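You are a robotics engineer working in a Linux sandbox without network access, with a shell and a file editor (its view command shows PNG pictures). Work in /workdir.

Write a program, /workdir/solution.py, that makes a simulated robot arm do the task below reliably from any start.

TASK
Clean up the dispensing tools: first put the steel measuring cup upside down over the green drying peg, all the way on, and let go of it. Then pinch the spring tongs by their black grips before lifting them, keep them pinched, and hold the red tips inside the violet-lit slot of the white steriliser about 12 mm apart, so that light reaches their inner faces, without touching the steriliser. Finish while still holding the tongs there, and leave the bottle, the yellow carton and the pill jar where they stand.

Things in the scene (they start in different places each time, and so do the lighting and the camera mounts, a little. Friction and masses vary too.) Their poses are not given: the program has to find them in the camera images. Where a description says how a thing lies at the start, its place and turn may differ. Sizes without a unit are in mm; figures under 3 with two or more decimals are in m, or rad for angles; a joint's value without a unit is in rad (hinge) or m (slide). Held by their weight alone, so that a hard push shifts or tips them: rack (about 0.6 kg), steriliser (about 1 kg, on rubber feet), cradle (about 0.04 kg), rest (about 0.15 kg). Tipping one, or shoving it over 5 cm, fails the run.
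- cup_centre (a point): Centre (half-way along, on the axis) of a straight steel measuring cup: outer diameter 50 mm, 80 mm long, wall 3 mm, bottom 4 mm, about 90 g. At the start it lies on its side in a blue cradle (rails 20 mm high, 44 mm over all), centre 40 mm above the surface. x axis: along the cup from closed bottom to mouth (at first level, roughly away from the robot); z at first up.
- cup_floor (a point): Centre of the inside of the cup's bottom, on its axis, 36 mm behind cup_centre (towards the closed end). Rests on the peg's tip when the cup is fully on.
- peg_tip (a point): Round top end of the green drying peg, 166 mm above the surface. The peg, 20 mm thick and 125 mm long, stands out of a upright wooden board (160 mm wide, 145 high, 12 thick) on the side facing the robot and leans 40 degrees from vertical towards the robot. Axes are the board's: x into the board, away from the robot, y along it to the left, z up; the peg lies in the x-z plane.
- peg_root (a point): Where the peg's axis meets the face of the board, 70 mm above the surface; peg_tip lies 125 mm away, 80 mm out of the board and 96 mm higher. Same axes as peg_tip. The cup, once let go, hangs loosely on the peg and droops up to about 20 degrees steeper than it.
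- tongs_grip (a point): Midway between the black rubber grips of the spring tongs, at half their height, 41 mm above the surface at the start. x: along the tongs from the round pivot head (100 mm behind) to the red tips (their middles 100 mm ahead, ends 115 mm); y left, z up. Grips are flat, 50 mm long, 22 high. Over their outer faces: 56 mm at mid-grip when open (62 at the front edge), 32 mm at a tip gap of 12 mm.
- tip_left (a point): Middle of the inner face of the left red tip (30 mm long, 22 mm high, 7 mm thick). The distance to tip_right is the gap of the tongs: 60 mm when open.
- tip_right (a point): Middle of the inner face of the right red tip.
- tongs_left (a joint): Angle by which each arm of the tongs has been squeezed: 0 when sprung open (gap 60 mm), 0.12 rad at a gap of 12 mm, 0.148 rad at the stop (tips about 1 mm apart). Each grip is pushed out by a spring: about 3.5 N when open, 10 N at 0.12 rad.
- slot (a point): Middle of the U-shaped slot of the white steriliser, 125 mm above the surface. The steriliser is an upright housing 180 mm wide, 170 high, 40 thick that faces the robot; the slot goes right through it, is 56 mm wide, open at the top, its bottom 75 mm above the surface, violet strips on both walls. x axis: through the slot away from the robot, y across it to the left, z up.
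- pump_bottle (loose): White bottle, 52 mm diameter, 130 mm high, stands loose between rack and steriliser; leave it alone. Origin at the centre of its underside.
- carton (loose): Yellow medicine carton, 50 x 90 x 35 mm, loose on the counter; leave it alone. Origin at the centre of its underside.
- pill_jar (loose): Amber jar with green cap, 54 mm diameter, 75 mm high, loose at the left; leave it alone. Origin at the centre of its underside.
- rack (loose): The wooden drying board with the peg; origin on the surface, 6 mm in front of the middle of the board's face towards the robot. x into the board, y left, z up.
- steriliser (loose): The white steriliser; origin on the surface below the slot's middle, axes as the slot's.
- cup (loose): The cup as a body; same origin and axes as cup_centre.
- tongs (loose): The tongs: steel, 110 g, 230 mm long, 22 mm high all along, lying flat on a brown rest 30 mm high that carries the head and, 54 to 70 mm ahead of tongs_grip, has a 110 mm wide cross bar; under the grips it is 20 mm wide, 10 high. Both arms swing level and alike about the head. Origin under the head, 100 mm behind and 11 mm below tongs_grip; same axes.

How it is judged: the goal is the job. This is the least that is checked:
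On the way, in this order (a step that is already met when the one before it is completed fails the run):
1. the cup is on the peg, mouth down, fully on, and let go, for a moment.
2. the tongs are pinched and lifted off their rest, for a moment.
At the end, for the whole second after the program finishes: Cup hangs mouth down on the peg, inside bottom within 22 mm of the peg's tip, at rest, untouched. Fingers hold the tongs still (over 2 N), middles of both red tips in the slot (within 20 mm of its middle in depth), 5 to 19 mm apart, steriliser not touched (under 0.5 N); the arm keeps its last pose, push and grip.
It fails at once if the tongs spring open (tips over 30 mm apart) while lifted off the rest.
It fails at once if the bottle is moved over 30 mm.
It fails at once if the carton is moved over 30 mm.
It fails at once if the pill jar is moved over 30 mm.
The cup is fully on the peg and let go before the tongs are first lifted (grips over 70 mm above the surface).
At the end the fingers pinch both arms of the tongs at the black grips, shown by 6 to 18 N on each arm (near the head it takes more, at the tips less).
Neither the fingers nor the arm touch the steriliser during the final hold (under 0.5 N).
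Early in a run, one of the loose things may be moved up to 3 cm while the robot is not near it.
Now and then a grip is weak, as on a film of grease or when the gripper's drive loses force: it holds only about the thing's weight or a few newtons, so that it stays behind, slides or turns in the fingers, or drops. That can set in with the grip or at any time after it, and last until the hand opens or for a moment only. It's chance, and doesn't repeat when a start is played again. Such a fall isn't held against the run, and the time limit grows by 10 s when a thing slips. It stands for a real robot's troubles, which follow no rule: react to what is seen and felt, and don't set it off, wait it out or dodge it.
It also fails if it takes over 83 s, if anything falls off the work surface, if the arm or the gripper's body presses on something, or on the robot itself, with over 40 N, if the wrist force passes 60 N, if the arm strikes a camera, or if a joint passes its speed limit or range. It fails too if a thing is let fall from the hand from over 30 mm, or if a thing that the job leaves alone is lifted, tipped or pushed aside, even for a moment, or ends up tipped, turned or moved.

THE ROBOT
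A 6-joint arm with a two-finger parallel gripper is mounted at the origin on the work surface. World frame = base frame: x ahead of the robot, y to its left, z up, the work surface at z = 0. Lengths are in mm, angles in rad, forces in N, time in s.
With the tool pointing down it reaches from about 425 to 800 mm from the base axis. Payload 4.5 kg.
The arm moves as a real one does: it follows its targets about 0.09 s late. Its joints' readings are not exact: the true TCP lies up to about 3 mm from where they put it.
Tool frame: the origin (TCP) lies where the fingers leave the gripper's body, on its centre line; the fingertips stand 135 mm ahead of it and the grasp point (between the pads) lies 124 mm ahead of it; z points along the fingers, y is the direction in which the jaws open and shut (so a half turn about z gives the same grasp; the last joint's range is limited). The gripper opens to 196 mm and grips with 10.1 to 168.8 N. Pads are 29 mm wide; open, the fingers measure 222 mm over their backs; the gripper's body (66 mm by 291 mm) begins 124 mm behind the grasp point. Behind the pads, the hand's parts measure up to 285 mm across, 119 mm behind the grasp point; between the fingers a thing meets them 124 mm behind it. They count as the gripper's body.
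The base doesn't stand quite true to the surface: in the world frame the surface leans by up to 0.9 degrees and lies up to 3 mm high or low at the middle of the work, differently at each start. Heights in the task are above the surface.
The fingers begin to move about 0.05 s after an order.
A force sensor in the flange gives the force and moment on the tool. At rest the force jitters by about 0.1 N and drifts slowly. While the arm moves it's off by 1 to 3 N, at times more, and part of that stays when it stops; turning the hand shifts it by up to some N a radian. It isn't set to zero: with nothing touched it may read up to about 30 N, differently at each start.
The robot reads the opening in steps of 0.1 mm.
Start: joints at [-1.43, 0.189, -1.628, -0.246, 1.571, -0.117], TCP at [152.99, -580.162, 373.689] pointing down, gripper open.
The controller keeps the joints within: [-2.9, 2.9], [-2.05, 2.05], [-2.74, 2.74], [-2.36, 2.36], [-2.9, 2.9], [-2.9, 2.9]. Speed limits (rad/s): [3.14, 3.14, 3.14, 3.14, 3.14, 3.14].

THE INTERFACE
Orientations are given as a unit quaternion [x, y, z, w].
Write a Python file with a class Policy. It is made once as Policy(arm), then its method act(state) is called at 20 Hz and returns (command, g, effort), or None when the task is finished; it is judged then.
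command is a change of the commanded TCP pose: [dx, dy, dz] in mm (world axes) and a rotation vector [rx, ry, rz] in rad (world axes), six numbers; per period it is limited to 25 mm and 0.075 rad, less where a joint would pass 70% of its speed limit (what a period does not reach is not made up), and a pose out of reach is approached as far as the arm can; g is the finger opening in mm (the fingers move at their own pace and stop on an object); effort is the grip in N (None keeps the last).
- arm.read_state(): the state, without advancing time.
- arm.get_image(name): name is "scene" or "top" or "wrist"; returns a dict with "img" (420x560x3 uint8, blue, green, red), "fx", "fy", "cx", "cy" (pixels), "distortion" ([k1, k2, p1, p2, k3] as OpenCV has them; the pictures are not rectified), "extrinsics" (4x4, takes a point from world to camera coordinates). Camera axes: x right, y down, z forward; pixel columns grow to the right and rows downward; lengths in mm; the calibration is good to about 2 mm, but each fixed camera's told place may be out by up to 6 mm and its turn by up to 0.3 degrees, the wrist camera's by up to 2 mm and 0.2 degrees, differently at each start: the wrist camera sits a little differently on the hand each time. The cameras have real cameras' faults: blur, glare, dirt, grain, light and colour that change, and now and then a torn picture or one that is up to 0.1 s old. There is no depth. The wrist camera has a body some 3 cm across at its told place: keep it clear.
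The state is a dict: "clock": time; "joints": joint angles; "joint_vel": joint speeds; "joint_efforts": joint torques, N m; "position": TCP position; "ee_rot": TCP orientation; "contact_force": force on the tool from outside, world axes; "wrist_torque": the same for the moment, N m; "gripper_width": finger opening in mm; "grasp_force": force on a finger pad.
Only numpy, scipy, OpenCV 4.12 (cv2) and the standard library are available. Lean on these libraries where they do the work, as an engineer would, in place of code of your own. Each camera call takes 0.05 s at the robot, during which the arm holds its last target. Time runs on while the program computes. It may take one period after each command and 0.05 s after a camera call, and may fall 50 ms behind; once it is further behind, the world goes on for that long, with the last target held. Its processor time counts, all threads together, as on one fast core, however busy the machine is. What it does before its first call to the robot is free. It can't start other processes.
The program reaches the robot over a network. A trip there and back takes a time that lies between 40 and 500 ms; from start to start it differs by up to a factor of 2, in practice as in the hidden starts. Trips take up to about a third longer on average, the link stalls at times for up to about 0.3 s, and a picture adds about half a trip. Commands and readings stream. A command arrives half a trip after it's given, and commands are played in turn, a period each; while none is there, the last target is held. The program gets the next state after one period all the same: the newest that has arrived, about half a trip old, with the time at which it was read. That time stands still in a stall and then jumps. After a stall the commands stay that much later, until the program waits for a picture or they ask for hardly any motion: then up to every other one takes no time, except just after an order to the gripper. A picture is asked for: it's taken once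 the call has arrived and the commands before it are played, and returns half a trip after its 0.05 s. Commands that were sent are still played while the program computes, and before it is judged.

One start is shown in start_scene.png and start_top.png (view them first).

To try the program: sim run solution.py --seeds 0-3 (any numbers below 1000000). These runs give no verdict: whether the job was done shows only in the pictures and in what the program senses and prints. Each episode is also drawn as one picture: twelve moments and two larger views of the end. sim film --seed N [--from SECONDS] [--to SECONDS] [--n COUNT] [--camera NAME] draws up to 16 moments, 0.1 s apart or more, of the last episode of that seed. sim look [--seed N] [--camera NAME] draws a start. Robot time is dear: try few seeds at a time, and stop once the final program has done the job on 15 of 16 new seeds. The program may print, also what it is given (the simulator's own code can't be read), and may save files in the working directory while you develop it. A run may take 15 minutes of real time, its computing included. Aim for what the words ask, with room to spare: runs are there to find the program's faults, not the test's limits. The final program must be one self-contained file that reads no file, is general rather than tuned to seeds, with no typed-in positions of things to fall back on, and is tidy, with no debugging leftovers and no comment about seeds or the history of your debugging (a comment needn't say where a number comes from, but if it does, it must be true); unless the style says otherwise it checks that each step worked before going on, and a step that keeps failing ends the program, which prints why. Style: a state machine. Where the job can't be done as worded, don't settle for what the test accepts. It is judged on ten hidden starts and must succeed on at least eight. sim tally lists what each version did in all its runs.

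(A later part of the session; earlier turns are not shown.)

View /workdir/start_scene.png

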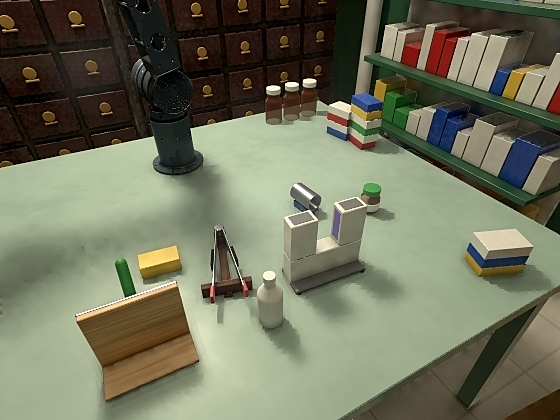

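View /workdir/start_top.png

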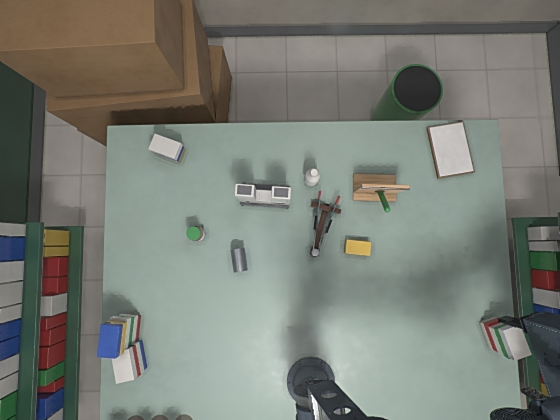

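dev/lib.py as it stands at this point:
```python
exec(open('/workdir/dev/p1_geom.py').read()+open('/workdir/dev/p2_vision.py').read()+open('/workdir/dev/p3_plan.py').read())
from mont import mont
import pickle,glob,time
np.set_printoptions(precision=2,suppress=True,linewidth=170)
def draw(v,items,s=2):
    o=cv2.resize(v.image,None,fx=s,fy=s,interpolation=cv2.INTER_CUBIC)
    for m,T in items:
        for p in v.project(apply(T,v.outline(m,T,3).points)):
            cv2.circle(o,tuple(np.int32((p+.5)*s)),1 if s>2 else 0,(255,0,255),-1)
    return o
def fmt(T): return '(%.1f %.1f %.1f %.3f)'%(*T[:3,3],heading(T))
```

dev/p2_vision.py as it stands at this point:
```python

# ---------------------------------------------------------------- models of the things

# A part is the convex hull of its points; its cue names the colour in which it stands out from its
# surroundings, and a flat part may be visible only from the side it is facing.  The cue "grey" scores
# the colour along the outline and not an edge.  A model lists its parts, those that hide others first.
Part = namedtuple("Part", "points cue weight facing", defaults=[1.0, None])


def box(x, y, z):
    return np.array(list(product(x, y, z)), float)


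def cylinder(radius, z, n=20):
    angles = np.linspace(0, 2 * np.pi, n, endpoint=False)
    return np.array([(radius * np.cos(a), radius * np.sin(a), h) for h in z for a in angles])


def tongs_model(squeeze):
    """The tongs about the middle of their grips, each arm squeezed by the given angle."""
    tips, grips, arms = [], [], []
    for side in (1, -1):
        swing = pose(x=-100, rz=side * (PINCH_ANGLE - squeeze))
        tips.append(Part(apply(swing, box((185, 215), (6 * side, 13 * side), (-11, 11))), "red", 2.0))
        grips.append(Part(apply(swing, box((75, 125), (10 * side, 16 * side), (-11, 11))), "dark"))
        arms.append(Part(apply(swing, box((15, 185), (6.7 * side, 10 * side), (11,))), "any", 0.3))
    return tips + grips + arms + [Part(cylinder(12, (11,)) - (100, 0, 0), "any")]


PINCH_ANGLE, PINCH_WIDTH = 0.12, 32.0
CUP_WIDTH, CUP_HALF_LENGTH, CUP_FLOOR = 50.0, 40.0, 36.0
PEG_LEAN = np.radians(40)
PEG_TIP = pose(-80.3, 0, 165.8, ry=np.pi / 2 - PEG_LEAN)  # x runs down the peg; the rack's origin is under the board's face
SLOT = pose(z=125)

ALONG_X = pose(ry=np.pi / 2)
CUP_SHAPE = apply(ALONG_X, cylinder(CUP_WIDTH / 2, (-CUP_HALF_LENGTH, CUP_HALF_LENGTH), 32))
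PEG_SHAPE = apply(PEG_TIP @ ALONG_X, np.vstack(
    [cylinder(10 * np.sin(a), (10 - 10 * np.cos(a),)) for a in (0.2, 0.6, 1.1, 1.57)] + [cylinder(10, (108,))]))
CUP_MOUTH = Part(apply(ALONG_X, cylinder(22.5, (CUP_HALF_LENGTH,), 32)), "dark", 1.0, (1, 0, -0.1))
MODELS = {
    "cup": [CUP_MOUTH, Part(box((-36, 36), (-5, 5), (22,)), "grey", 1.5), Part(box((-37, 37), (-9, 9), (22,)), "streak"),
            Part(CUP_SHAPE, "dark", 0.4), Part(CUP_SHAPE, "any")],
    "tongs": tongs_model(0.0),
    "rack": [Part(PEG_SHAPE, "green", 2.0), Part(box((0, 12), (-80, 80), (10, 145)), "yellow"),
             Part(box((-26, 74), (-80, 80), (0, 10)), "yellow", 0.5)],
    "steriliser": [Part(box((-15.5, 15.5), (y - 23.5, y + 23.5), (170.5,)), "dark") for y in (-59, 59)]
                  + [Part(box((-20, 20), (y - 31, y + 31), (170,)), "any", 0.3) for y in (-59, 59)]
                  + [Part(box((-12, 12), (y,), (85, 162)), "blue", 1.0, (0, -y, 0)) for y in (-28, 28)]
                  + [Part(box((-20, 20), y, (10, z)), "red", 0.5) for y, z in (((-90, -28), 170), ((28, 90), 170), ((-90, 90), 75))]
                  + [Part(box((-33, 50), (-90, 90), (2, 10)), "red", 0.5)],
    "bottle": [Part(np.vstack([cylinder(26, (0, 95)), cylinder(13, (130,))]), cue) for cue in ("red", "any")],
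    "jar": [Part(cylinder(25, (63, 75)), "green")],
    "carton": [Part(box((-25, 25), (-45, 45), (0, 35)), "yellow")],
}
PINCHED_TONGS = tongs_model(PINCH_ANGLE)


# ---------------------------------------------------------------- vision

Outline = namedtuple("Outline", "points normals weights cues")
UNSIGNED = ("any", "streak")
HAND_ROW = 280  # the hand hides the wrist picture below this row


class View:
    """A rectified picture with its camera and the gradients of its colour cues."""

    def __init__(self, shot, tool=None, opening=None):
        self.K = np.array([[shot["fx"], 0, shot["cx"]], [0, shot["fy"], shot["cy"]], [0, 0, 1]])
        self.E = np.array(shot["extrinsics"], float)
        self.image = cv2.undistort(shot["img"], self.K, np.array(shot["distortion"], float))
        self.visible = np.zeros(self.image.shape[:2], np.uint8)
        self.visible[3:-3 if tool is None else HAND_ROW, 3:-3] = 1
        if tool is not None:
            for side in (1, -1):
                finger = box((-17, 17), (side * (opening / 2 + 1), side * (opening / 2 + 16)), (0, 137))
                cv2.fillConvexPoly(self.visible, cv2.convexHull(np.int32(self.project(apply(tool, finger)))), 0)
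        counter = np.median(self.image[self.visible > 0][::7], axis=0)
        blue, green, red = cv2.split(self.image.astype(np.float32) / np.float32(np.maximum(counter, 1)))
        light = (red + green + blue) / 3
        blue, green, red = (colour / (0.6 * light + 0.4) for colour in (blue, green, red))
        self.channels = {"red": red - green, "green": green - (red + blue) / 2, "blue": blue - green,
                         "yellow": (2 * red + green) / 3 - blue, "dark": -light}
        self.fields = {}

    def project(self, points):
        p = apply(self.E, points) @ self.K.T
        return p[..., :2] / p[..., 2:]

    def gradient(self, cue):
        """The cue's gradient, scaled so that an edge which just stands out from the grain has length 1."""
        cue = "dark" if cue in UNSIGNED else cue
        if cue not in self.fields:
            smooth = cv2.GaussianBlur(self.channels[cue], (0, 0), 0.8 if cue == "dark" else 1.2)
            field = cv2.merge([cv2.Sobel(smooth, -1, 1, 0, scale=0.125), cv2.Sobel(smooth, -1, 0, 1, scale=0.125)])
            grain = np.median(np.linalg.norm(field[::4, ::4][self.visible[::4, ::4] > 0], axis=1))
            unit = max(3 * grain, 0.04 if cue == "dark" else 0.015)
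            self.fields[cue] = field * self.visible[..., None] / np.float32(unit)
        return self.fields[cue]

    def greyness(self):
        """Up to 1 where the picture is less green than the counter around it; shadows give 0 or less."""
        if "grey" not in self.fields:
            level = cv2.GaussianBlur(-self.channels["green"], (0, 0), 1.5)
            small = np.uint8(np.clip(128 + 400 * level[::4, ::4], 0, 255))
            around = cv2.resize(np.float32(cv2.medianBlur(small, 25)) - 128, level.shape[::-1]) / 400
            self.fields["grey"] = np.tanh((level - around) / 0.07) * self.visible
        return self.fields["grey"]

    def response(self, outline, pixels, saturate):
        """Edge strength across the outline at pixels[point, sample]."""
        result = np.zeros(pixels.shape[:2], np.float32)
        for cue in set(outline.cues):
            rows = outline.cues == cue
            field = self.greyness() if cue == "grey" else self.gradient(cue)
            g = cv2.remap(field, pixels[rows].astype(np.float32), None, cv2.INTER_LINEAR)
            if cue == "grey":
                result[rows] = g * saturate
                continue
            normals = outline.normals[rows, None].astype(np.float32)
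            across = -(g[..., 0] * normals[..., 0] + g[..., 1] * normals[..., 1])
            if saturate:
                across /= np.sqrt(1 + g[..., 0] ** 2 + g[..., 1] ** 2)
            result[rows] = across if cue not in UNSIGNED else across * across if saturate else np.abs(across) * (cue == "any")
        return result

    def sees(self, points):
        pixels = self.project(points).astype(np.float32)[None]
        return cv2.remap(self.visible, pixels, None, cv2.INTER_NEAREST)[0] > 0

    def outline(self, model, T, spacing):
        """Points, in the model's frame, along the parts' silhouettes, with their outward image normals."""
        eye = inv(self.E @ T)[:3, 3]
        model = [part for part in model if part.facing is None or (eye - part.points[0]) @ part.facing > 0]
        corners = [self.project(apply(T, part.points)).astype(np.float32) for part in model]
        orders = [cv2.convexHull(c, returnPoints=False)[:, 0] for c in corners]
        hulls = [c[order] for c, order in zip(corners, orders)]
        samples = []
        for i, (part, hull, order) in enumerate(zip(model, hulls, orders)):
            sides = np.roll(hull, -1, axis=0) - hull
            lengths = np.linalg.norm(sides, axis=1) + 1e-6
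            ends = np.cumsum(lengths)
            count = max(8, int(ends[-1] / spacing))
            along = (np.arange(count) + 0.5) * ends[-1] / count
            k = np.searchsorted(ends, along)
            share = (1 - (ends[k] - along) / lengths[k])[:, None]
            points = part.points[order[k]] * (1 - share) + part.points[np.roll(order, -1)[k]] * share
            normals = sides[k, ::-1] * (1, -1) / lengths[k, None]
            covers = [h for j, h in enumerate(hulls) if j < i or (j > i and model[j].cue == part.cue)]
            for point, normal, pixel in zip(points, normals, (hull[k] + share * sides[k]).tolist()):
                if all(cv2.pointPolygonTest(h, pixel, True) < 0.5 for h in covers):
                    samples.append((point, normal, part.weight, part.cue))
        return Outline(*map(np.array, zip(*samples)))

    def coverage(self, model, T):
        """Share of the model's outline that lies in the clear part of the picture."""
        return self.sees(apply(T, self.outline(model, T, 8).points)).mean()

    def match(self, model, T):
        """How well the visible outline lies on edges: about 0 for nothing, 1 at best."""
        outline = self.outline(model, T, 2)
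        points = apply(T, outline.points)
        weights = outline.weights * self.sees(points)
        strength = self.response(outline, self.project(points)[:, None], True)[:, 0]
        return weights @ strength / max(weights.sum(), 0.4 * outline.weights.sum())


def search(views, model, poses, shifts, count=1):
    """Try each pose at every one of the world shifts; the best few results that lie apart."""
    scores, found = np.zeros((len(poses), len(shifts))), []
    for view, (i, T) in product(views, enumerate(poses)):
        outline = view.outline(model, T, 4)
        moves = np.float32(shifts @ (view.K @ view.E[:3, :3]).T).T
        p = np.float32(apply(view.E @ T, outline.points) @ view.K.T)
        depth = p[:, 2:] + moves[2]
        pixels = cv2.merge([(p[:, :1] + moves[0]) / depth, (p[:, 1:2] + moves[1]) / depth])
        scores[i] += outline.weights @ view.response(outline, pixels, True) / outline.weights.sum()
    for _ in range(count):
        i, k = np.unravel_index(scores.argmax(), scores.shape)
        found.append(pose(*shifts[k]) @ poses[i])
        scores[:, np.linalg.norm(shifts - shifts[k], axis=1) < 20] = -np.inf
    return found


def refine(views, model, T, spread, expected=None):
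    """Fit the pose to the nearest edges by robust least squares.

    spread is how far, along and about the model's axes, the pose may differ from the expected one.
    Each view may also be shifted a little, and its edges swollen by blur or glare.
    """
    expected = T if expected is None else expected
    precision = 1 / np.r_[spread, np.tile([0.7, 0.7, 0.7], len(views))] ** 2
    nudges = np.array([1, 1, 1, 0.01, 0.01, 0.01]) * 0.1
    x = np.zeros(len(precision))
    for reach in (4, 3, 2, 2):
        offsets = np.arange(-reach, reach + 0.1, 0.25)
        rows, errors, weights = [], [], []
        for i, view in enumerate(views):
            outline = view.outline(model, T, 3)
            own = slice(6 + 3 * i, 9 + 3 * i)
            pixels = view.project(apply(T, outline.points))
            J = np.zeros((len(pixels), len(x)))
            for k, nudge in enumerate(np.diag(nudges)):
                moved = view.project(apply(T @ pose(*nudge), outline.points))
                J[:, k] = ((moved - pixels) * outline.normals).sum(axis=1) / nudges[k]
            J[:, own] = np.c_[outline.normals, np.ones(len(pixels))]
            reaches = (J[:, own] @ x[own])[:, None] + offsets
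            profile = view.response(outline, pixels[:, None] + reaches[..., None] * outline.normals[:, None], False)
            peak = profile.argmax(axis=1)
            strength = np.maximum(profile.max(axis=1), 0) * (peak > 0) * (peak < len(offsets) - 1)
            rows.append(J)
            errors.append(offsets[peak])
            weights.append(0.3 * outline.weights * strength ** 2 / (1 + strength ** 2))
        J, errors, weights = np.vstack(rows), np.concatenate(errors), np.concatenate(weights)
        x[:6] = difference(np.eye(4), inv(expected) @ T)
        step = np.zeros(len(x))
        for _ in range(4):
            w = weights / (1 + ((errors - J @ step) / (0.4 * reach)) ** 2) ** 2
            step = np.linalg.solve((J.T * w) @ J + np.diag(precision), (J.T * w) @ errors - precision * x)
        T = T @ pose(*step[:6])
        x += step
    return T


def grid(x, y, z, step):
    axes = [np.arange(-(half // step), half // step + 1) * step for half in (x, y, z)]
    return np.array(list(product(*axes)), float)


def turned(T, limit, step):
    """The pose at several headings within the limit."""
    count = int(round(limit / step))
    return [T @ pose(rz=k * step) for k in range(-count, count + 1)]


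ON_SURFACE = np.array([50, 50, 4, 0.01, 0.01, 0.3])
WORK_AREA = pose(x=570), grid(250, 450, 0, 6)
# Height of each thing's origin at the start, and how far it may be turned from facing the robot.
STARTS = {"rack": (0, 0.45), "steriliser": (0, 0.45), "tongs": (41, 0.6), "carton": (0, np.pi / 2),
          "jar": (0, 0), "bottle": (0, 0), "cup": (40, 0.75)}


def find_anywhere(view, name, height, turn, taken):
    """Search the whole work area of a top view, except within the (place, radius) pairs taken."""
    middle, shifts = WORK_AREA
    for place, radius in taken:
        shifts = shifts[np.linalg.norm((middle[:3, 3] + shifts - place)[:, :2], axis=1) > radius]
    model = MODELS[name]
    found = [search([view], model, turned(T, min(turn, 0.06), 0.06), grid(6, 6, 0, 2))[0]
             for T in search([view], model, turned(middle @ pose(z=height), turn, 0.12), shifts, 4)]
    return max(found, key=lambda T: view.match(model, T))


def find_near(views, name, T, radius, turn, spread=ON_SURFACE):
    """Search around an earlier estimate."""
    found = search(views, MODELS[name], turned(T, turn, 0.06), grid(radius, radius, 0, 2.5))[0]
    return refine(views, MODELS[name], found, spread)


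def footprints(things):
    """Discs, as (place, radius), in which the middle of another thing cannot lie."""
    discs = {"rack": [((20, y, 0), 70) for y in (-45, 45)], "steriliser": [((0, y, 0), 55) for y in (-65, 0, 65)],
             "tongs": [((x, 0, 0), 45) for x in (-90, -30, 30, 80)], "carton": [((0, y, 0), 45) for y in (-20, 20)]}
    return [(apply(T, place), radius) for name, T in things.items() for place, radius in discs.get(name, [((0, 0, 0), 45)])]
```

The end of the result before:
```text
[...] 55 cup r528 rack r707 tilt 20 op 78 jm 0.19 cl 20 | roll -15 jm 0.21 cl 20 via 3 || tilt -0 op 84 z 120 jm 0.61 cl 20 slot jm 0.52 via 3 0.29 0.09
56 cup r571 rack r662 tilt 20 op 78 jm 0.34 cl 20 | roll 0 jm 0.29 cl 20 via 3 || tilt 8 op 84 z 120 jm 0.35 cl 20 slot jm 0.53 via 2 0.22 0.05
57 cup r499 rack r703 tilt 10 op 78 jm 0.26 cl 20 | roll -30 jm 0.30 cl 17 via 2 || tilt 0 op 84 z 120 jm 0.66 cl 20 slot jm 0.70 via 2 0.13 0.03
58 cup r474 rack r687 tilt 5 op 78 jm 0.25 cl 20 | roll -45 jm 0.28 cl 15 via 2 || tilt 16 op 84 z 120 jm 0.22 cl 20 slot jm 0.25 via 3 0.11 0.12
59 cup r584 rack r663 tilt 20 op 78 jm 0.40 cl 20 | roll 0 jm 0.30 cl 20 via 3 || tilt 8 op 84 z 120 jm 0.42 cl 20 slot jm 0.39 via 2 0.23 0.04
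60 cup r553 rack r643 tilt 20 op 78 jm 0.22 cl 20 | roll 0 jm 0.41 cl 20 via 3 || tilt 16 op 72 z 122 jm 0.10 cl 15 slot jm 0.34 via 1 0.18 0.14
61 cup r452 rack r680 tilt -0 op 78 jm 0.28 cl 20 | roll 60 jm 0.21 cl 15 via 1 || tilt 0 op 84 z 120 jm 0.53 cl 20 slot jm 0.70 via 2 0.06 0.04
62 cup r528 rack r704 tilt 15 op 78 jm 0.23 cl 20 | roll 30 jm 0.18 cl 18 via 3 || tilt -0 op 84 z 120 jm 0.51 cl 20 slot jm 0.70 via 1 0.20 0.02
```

```bash
cd /workdir/dev; python3 - <<'E'
s=open('p2_vision.py').read()
s=s.replace('''WORK_AREA = pose(x=570), grid(250, 450, 0, 6)''','''WORK_MIDDLE = pose(x=570)
WORK_SHIFTS = np.array([s for s in grid(250, 500, 0, 6) if np.hypot(*(WORK_MIDDLE[:2, 3] + s[:2])) < 820])''')
s=s.replace("middle, shifts = WORK_AREA","middle, shifts = WORK_MIDDLE, WORK_SHIFTS")
s=s.replace('''def footprints''','''def find_held(view, model, expected, slide, swivel):
    """Search for a thing that may have slid, or swivelled about its y axis, between the pads."""
    poses = [expected @ pose(ry=angle) for angle in np.arange(-swivel, swivel + 0.01, 0.1)]
    found = search([view], model, poses, grid(slide, 0, slide, 2.5) @ expected[:3, :3].T)[0]
    fits = [refine([view], model, T, [4, 1, 3, 0.01, 0.06, 0.02]) for T in (expected, found)]
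    scores = [view.match(model, T) for T in fits]
    best = int(scores[1] > 1.1 * scores[0])
    return fits[best], scores[best]


def footprints''')
open('p2_vision.py','w').write(s)
E
cat > p4_policy.py <<'E'

# ---------------------------------------------------------------- moving and sensing

PERIOD = 0.05
FAST, CARRY, APPROACH, CREEP = 440.0, 300.0, 90.0, 45.0  # mm/s
CUP_EFFORT, TONGS_EFFORT = 30.0, 25.0
GOOD_MATCH = 0.22


class Setback(Exception):
    """A step did not work; the job goes on in the named state."""

    def __init__(self, why, state):
        super().__init__(why)
        self.state = state


class Robot:
    """Actions of the arm, as generators that yield one command per period."""

    def __init__(self, arm):
        self.arm = arm
        self.state = arm.read_state()
        self.target = tool_pose(self.state)
        self.opening, self.effort = self.state["gripper_width"], CUP_EFFORT
        self.load = None  # name and pose in the hand of the thing that is held

    def grip_is_firm(self, name):
        width, force = self.state["gripper_width"], self.state["grasp_force"]
        if name == "cup":
            return abs(width - CUP_WIDTH) < 4 and force > CUP_EFFORT / 2
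        return abs(width - PINCH_WIDTH) < 3 and force > 5

    def step(self, target):
        command, self.target = difference(self.target, target), target
        yield command, self.opening, self.effort
        if self.load and not self.grip_is_firm(self.load[0]):
            raise Setback(f"the grip on the {self.load[0]} gave way", f"recover_{self.load[0]}")

    def settle(self):
        """Wait until the arm has come to rest at its target, or as near as it can get."""
        for _ in range(30):
            yield from self.step(self.target)
            error = difference(tool_pose(self.state), self.target)
            if (np.linalg.norm(error[:3]) < 1.5 and np.linalg.norm(error[3:]) < 0.006
                    and np.abs(self.state["joint_vel"]).max() < 0.02):
                return
        self.target = tool_pose(self.state)

    def follow(self, path, speed):
        """Targets along a path, one per period, within the speed limits and with smooth ramps."""
        shares = np.linspace(0, 1, 21)
        poses = [path(share) for share in shares]
        joints = [inverse(T) for T in poses]
        if any(q is None or (np.abs(q) > JOINT_RANGE).any() for q in joints):
            raise Setback("a move would leave the arm's range", None)
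        steps = np.array([difference(A, B) for A, B in zip(poses, poses[1:])])
        periods = np.max([np.linalg.norm(steps[:, :3], axis=1) / PERIOD / FAST, np.linalg.norm(steps[:, 3:], axis=1) / 0.065,
                          np.abs(np.diff(joints, axis=0)).max(axis=1) / 0.09], axis=0) * FAST / speed
        elapsed = np.r_[0, np.cumsum(periods + 1e-6)]
        pace = np.convolve(np.ones(int(np.ceil(elapsed[-1]))), np.hanning(9)[1:-1])
        return map(path, np.interp(np.cumsum(pace) / pace.sum() * elapsed[-1], elapsed, shares))

    def travel(self, scene, goal, speed=FAST):
        """Go to a pose around the obstacles."""
        width = max(self.opening, self.state["gripper_width"]) if self.load else self.opening
        for stop in scene.route(self.target, goal, width, self.load):
            for target in self.follow(swing(self.target, stop), speed):
                yield from self.step(target)
        yield from self.settle()

    def slide(self, goal, speed, force_limit=np.inf):
        """Go straight to a pose; False if the hand met more than the force limit and stopped."""
        baseline = np.array(self.state["contact_force"])

        def blocked():
            return np.linalg.norm(self.state["contact_force"] - baseline) > force_limit

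        start = self.target
        for target in self.follow(line(start, goal), speed):
            yield from self.step(target)
            if blocked():
                break
        else:
            yield from self.settle()
            if not blocked():
                return True
        for target in self.follow(line(self.target, blend(tool_pose(self.state), start, 0.05)), FAST):
            yield from self.step(target)
        yield from self.settle()
        return False

    def grip(self, opening, effort=None):
        """Move the fingers and wait until they have stopped."""
        self.opening, self.effort = opening, effort or self.effort
        before, began, widths = self.state["gripper_width"], self.state["clock"], {}
        while self.state["clock"] < began + 2.5:
            yield from self.step(self.target)
            width = widths[self.state["clock"]] = self.state["gripper_width"]
            recent = list(widths.values())[-4:]
            if len(recent) == 4 and np.ptp(recent) < 0.25 and min(abs(width - before), 3) > min(abs(width - opening) - 1, 2):
                return

    def look(self, camera="wrist"):
        shot = self.arm.get_image(camera)
        if camera != "wrist":
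            return View(shot)
        return View(shot, self.target, self.state["gripper_width"])


# ---------------------------------------------------------------- the state machine

MAX_VISITS = 5


class Policy:
    """Each state is a generator of commands that returns the next state's name or raises a Setback."""

    def __init__(self, arm):
        self.robot = Robot(arm)
        self.home = self.robot.target
        self.things = {}
        self.cup_view = None
        self.grasp = None
        self.roll = 0.0
        self.commands = self.run()

    def act(self, state):
        self.robot.state = state
        return next(self.commands, None)

    def run(self):
        state, visits = "survey", Counter()
        while state != "done":
            visits[state] += 1
            if visits[state] > MAX_VISITS:
                self.report(f"giving up: {state} keeps failing")
                return
            try:
                state = yield from getattr(self, state)()
            except Setback as setback:
                self.report(f"{state}: {setback}")
                if setback.state is None:
                    self.report("giving up: there is no way round that")
                    return
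                state = setback.state

    def report(self, text):
        print(f"{self.robot.state['clock']:5.1f} s  {text}")

    # ---- helpers

    def scene(self, *without):
        return Scene(self.things, without)

    def look_at(self, name, x, height):
        """Take a wrist picture from above a thing."""
        tool = viewpoint(self.things[name], x, height)
        if tool is None:
            raise Setback(f"the {name} is out of reach", None)
        yield from self.robot.travel(self.scene(), tool)
        return self.robot.look()

    def locate(self, views, name, radius, turn, otherwise, spread=ON_SURFACE):
        T = find_near(views, name, self.things[name], radius, turn, spread)
        if max(view.match(MODELS[name], T) for view in views) < GOOD_MATCH:
            raise Setback(f"the {name} is not where it was expected", otherwise)
        self.things[name] = T

    def update_obstacles(self, view, names):
        """Follow those of the things that are well in view, in case one has been moved."""
        for name in names:
            if view.coverage(MODELS[name], self.things[name]) > 0.55:
                T = find_near([view], name, self.things[name], 35, 0 if name in ("jar", "bottle") else 0.12)
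                if view.match(MODELS[name], T) > 0.4:
                    self.things[name] = T

    def measure_load(self, view, model, slide, swivel):
        """Update the pose in the hand of the thing that is held."""
        robot = self.robot
        name, in_hand = robot.load
        T, score = find_held(view, model, robot.target @ in_hand, slide, swivel)
        if score < GOOD_MATCH:
            raise Setback(f"the {name} cannot be seen in the hand", f"recover_{name}")
        robot.load = name, inv(robot.target) @ T
        return T

    def take(self, name, opening, effort):
        """Go down from the hover to the planned grasp and close the fingers."""
        robot = self.robot
        yield from robot.slide(self.grasp.tool @ HOVER, APPROACH)
        arrived = yield from robot.slide(self.grasp.tool, APPROACH, 9)
        if arrived:
            yield from robot.grip(opening, effort)
        if not (arrived and robot.grip_is_firm(name)):
            why = "the grip is not firm" if arrived else "the hand was stopped on its way down"
            yield from robot.grip(self.grasp.opening)
            yield from robot.slide(self.grasp.tool @ HOVER, CARRY)
            raise Setback(why, f"measure_{name}")
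        in_hand = inv(robot.target) @ self.things[name]
        in_hand[1, 3] = 0
        robot.load = name, in_hand

    # ---- finding everything

    def survey(self):
        robot = self.robot
        if self.things:
            yield from robot.travel(self.scene(), self.home)
        view, things = robot.look("top"), {}
        for name, (height, turn) in STARTS.items():
            things[name] = find_anywhere(view, name, height, turn, footprints(things))
            if view.match(MODELS[name], things[name]) < GOOD_MATCH:
                raise Setback(f"the {name} cannot be found", "survey")
        self.things = {**things, "cradle": things["cup"], "rest": things["tongs"]}
        return "measure_rack"

    def measure_rack(self):
        self.robot.opening = 110.0
        view = yield from self.look_at("rack", -110, 350)
        self.locate([view], "rack", 45, 0.18, "survey")
        return "measure_cup"

    # ---- the cup

    def measure_cup(self):
        self.cup_view = yield from self.look_at("cup", 30, 350)
        self.locate([self.cup_view], "cup", 60, 0.3, "survey")
        self.update_obstacles(self.cup_view, ("rack", "steriliser", "tongs", "carton", "jar"))
        self.things["rest"] = self.things["tongs"]
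        return "grasp_cup"

    def plan(self, planner):
        self.grasp = planner(self.things)
        if self.grasp is None:
            raise Setback("no grasp is both clear and in reach", None)

    def grasp_cup(self):
        robot = self.robot
        self.plan(plan_cup_grasp)
        robot.opening = self.grasp.opening
        yield from robot.travel(self.scene(), self.grasp.tool @ HOVER)
        self.locate([self.cup_view, robot.look()], "cup", 35, 0.18, "measure_cup")
        self.things["cradle"] = self.things["cup"]
        self.plan(plan_cup_grasp)
        robot.opening = self.grasp.opening
        yield from self.take("cup", CUP_WIDTH - 20, CUP_EFFORT)
        return "lift_cup"

    def lift_cup(self):
        robot = self.robot
        yield from robot.slide(CUP_LIFT @ robot.target, CARRY / 2)
        self.measure_load(robot.look(), MODELS["cup"], 20, 0.6)
        return "carry_cup"

    def carry_cup(self):
        robot, scene = self.robot, self.scene("cup")
        merit, self.roll = plan_hanging(scene, self.things["rack"], robot.load[1])
        if merit <= 0:
            raise Setback("the peg cannot be reached with the cup held so", "recover_cup")
        yield from robot.travel(scene, self.at_peg(CUP_STANDOFF - 10), CARRY)
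        return "seat_cup"

    def at_peg(self, along):
        return tool_at_peg(self.things["rack"], self.robot.load[1], self.roll, along)

    def seat_cup(self):
        robot = self.robot
        view = robot.look()
        self.measure_load(view, MODELS["cup"], 20, 0.6)
        self.locate([view], "rack", 40, 0.12, "seat_cup", ON_SURFACE * (1, 1, 0.3, 1, 1, 0.1))
        yield from robot.slide(self.at_peg(CUP_STANDOFF + 10), APPROACH)
        if not (yield from robot.slide(self.at_peg(CUP_SEATED), CREEP, 5)):
            self.report("the cup met the peg")
        return "release_cup"

    def release_cup(self):
        robot = self.robot
        view = robot.look()
        cup = self.measure_load(view, MODELS["cup"], 20, 0.3)
        self.locate([view], "rack", 10, 0, "release_cup", [5, 5, 1, 0.01, 0.01, 0.02])
        tip = (inv(cup) @ self.things["rack"] @ PEG_TIP)[:3, 3]
        if tip[0] + CUP_FLOOR > 12 or np.hypot(tip[1], tip[2]) > 16:
            yield from robot.slide(robot.target @ robot.load[1] @ pose(x=-(CUP_HALF_LENGTH - tip[0]) - 25) @ inv(robot.load[1]), APPROACH)
            raise Setback("the cup is not fully on the peg", "carry_cup")
        self.things["cup"], robot.load = cup, None
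        yield from robot.grip(CUP_RELEASE_OPENING)
        yield from robot.slide(robot.target @ HOVER, CARRY)
        return "check_cup"

    def check_cup(self):
        view, peg = self.robot.look(), self.things["rack"] @ PEG_TIP
        poses = [peg @ pose(ry=droop) @ pose(x=CUP_FLOOR, rx=self.roll) for droop in np.arange(0, 0.5, 0.1)]
        cup = search([view], MODELS["cup"], poses, grid(25, 5, 10, 2.5) @ peg[:3, :3].T)[0]
        cup = refine([view], MODELS["cup"], cup, [4, 3, 3, 0.01, 0.06, 0.06])
        if view.match(MODELS["cup"], cup) < GOOD_MATCH:
            raise Setback("the cup is not on the peg", "recover_cup")
        self.things["cup"] = cup
        self.report(f"the cup hangs with its floor {np.linalg.norm(apply(cup, (-CUP_FLOOR, 0, 0)) - peg[:3, 3]):.0f} mm from the peg's tip")
        return "measure_steriliser"
        yield

    def recover_cup(self):
        self.robot.load = None
        for _ in range(30):
            yield from self.robot.step(self.robot.target)
        self.robot.look(); self.robot.look("top"); self.robot.look("scene")
        return "done"

    # ---- the tongs

    def measure_steriliser(self):
        view = yield from self.look_at("steriliser", -90, 350)
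        self.locate([view], "steriliser", 45, 0.18, "measure_steriliser")
        self.update_obstacles(view, ("bottle",))
        return "measure_tongs"

    def measure_tongs(self):
        view = yield from self.look_at("tongs", -50, 340)
        self.locate([view], "tongs", 45, 0.24, "recover_tongs")
        self.things["rest"] = self.things["tongs"]
        self.update_obstacles(view, ("carton",))
        return "pinch_tongs"

    def pinch_tongs(self):
        robot = self.robot
        self.plan(plan_tongs_grasp)
        robot.opening = self.grasp.opening
        yield from robot.travel(self.scene(), self.grasp.tool @ HOVER)
        before = self.things["tongs"]
        self.locate([robot.look()], "tongs", 5, 0, "measure_tongs", ON_SURFACE * (1, 1, 0.5, 1, 1, 1))
        self.grasp = self.grasp._replace(tool=self.things["tongs"] @ inv(before) @ self.grasp.tool)
        yield from self.take("tongs", PINCH_WIDTH, TONGS_EFFORT)
        return "lift_tongs"

    def lift_tongs(self):
        robot = self.robot
        yield from robot.slide(TONGS_LIFT @ robot.target, CARRY / 2)
        self.measure_load(robot.look(), PINCHED_TONGS, 20, 0.6)
        return "carry_tongs"

    def at_slot(self, along):
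        return tool_at_slot(self.things["steriliser"], self.robot.load[1], along)

    def carry_tongs(self):
        yield from self.robot.travel(self.scene("tongs"), self.at_slot(TONGS_STANDOFF), CARRY)
        return "insert_tongs"

    def insert_tongs(self):
        robot = self.robot
        self.measure_load(robot.look(), PINCHED_TONGS, 20, 0.6)
        yield from robot.slide(self.at_slot(TONGS_STANDOFF), APPROACH)
        if not (yield from robot.slide(self.at_slot(TONGS_INSERTED), APPROACH, 6)):
            yield from robot.slide(self.at_slot(TONGS_STANDOFF), APPROACH)
            raise Setback("the tongs met the steriliser", "insert_tongs")
        return "check_tongs"

    def check_tongs(self):
        robot = self.robot
        view = robot.look()
        tongs = self.measure_load(view, PINCHED_TONGS, 20, 0.6)
        self.locate([view], "steriliser", 15, 0.06, "check_tongs")
        tips = apply(inv(self.things["steriliser"] @ SLOT) @ tongs, (100, 0, 0))
        if (np.abs(tips) > (6, 4, 12)).any():
            yield from robot.slide(self.at_slot(TONGS_INSERTED), CREEP, 6)
            raise Setback("the tips were off the slot's middle", "check_tongs")
        yield from robot.settle()
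        self.report(f"done: the tips are {tips.round()} mm from the slot's middle, pinched to "
                    f"{robot.state['gripper_width']:.1f} mm with {robot.state['grasp_force']:.1f} N")
        return "done"

    def recover_tongs(self):
        return (yield from self.recover_cup())
E
cat > tail.py <<'E'

import pickle as _pk, os as _os, traceback as _tb
_P=Policy
def _f(T): return '(%.1f %.1f %.1f y%.3f p%.3f)'%(*T[:3,3],heading(T),-np.arcsin(T[2,0]))
class Policy(_P):
    def __init__(s,arm):
        super().__init__(arm); s.L=[];s.shots=[];s.cur='';s.fits=[]
        s.tag='%d'%int(abs(s.robot.state['contact_force'][0])*1000); print('tag',s.tag)
        gi=arm.get_image
        class A:
            def get_image(_,n):
                im=gi(n); s.shots.append(dict(cam=n,shot=im,tool=s.robot.target,w=s.robot.state['gripper_width'],state=s.cur,t=s.robot.state['clock'],things=dict(s.things),load=s.robot.load)); return im
        s.robot.arm=A()
        for n in dir(_P):
            if n=='survey' or n.split('_')[-1] in('cup','tongs','rack','steriliser'):
                def w(n=n,f=getattr(s,n)):
                    def g(*a):
                        s.cur=n; s.L.append((n,s.robot.state,s.robot.target)); return f(*a)
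                    return g
                setattr(s,n,w())
    def locate(s,views,name,*a,**k):
        b=s.things[name]; super().locate(views,name,*a,**k); T=s.things[name]
        s.fits.append((len(s.shots)-1,name,T))
        s.report('  %s %s %s d%s m%s'%(s.cur,name,_f(T),(T[:3,3]-b[:3,3]).round(1),[round(float(v.match(MODELS[name],T)),2) for v in views]))
    def measure_load(s,view,model,*a):
        b=s.robot.load[1]; T=super().measure_load(view,model,*a); d=difference(np.eye(4),inv(b)@s.robot.load[1])
        s.fits.append((len(s.shots)-1,'cup' if s.robot.load[0]=='cup' else 'pinched',T))
        s.report('  %s held d%s %s m%.2f w%.1f f%.1f'%(s.cur,d[:3].round(1),d[3:].round(2),view.match(model,T),s.robot.state['gripper_width'],s.robot.state['grasp_force'])); return T
    def act(s,st):
        s.L.append((s.cur,st,s.robot.target))
        try: r=super().act(st)
        except Exception: print(_tb.format_exc()); r=None
        if r is None or st['clock']>80:
            if r is None or not getattr(s,'saved',0): _pk.dump((s.L,s.shots,s.fits,s.things),open('/workdir/dev/runs/%s.pkl'%s.tag,'wb')); s.saved=1
        return r
E
mkdir -p runs; cat > build.sh <<'E'
cd /workdir/dev; cat p1_geom.py p2_vision.py p3_plan.py p4_policy.py > ../solution.py; cat ../solution.py tail.py > dbg.py
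E
sh build.sh; cd ..; sim run dev/dbg.py --seeds 7
```

```text
seed 7: ran (36.78 s, 1.85 s of it while the program computed)
  peaks (forces smoothed over 0.04 s; joint_speed as a share of its limit): {'wrist_N': 4.68, 'joint_speed': 0.55}
  printed:
    tag 3370
      3.2 s    measure_rack rack (648.4 -182.7 -0.3 y-0.151 p-0.003) d[ 0.4  5.3 -0.3] m[0.93]
      5.1 s    measure_cup cup (475.3 191.8 39.7 y-0.176 p-0.000) d[ 1.3  5.8 -0.3] m[0.65]
      7.2 s    grasp_cup cup (474.4 191.7 38.4 y-0.174 p-0.001) d[-0.8 -0.1 -1.3] m[0.65, 0.66]
     11.3 s    lift_cup held d[-0.2  0.1 -0.4] [-0. -0. -0.] m0.67 w50.3 f30.0
     14.8 s    seat_cup held d[-0.1 -0.1 -0.4] [ 0. -0.  0.] m0.73 w50.3 f30.0
     14.8 s    seat_cup rack (650.0 -181.7 -0.4 y-0.149 p-0.004) d[ 1.7  1.1 -0.1] m[0.91]
     18.6 s    release_cup held d[ 1.5 -0.  -0.6] [-0.  0. -0.] m0.60 w50.3 f30.0
     18.6 s    release_cup rack (649.4 -181.5 -1.7 y-0.161 p-0.002) d[-0.6  0.1 -1.3] m[0.35]
     20.7 s  the cup hangs with its floor 12 mm from the peg's tip
     22.6 s    measure_steriliser steriliser (697.0 235.8 3.1 y0.102 p-0.013) d[ 0.2 -2.1  3.1] m[0.79]
     24.3 s    measure_tongs tongs (544.3 -4.2 42.1 y-0.083 p0.002) d[-1.9 -0.6  1.8] m[0.84]
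     26.1 s    pinch_tongs tongs (543.3 -4.6 41.1 y-0.083 p0.003) d[-1.1 -0.4 -0.9] m[0.78]
     30.3 s    lift_tongs held d[-3.3  0.2 -0.7] [-0.   -0.02  0.  ] m0.78 w32.2 f9.5
     32.1 s    insert_tongs held d[-2.9  0.1 12.9] [-0.    0.05  0.  ] m0.83 w32.2 f9.5
     34.8 s    check_tongs held d[ 0.2  0.1 -0.1] [-0.    0.02 -0.  ] m0.72 w32.2 f9.5
     34.8 s    check_tongs steriliser (695.5 236.5 3.8 y0.104 p-0.012) d[-1.5  0.7  0.7] m[0.62]
     35.3 s  done: the tips are [ 2.  0. -2.] mm from the slot's middle, pinched to 32.2 mm with 9.5 N
seed 7 drawn, picture: /workdir/pics/film_15_7.png
1 run
```

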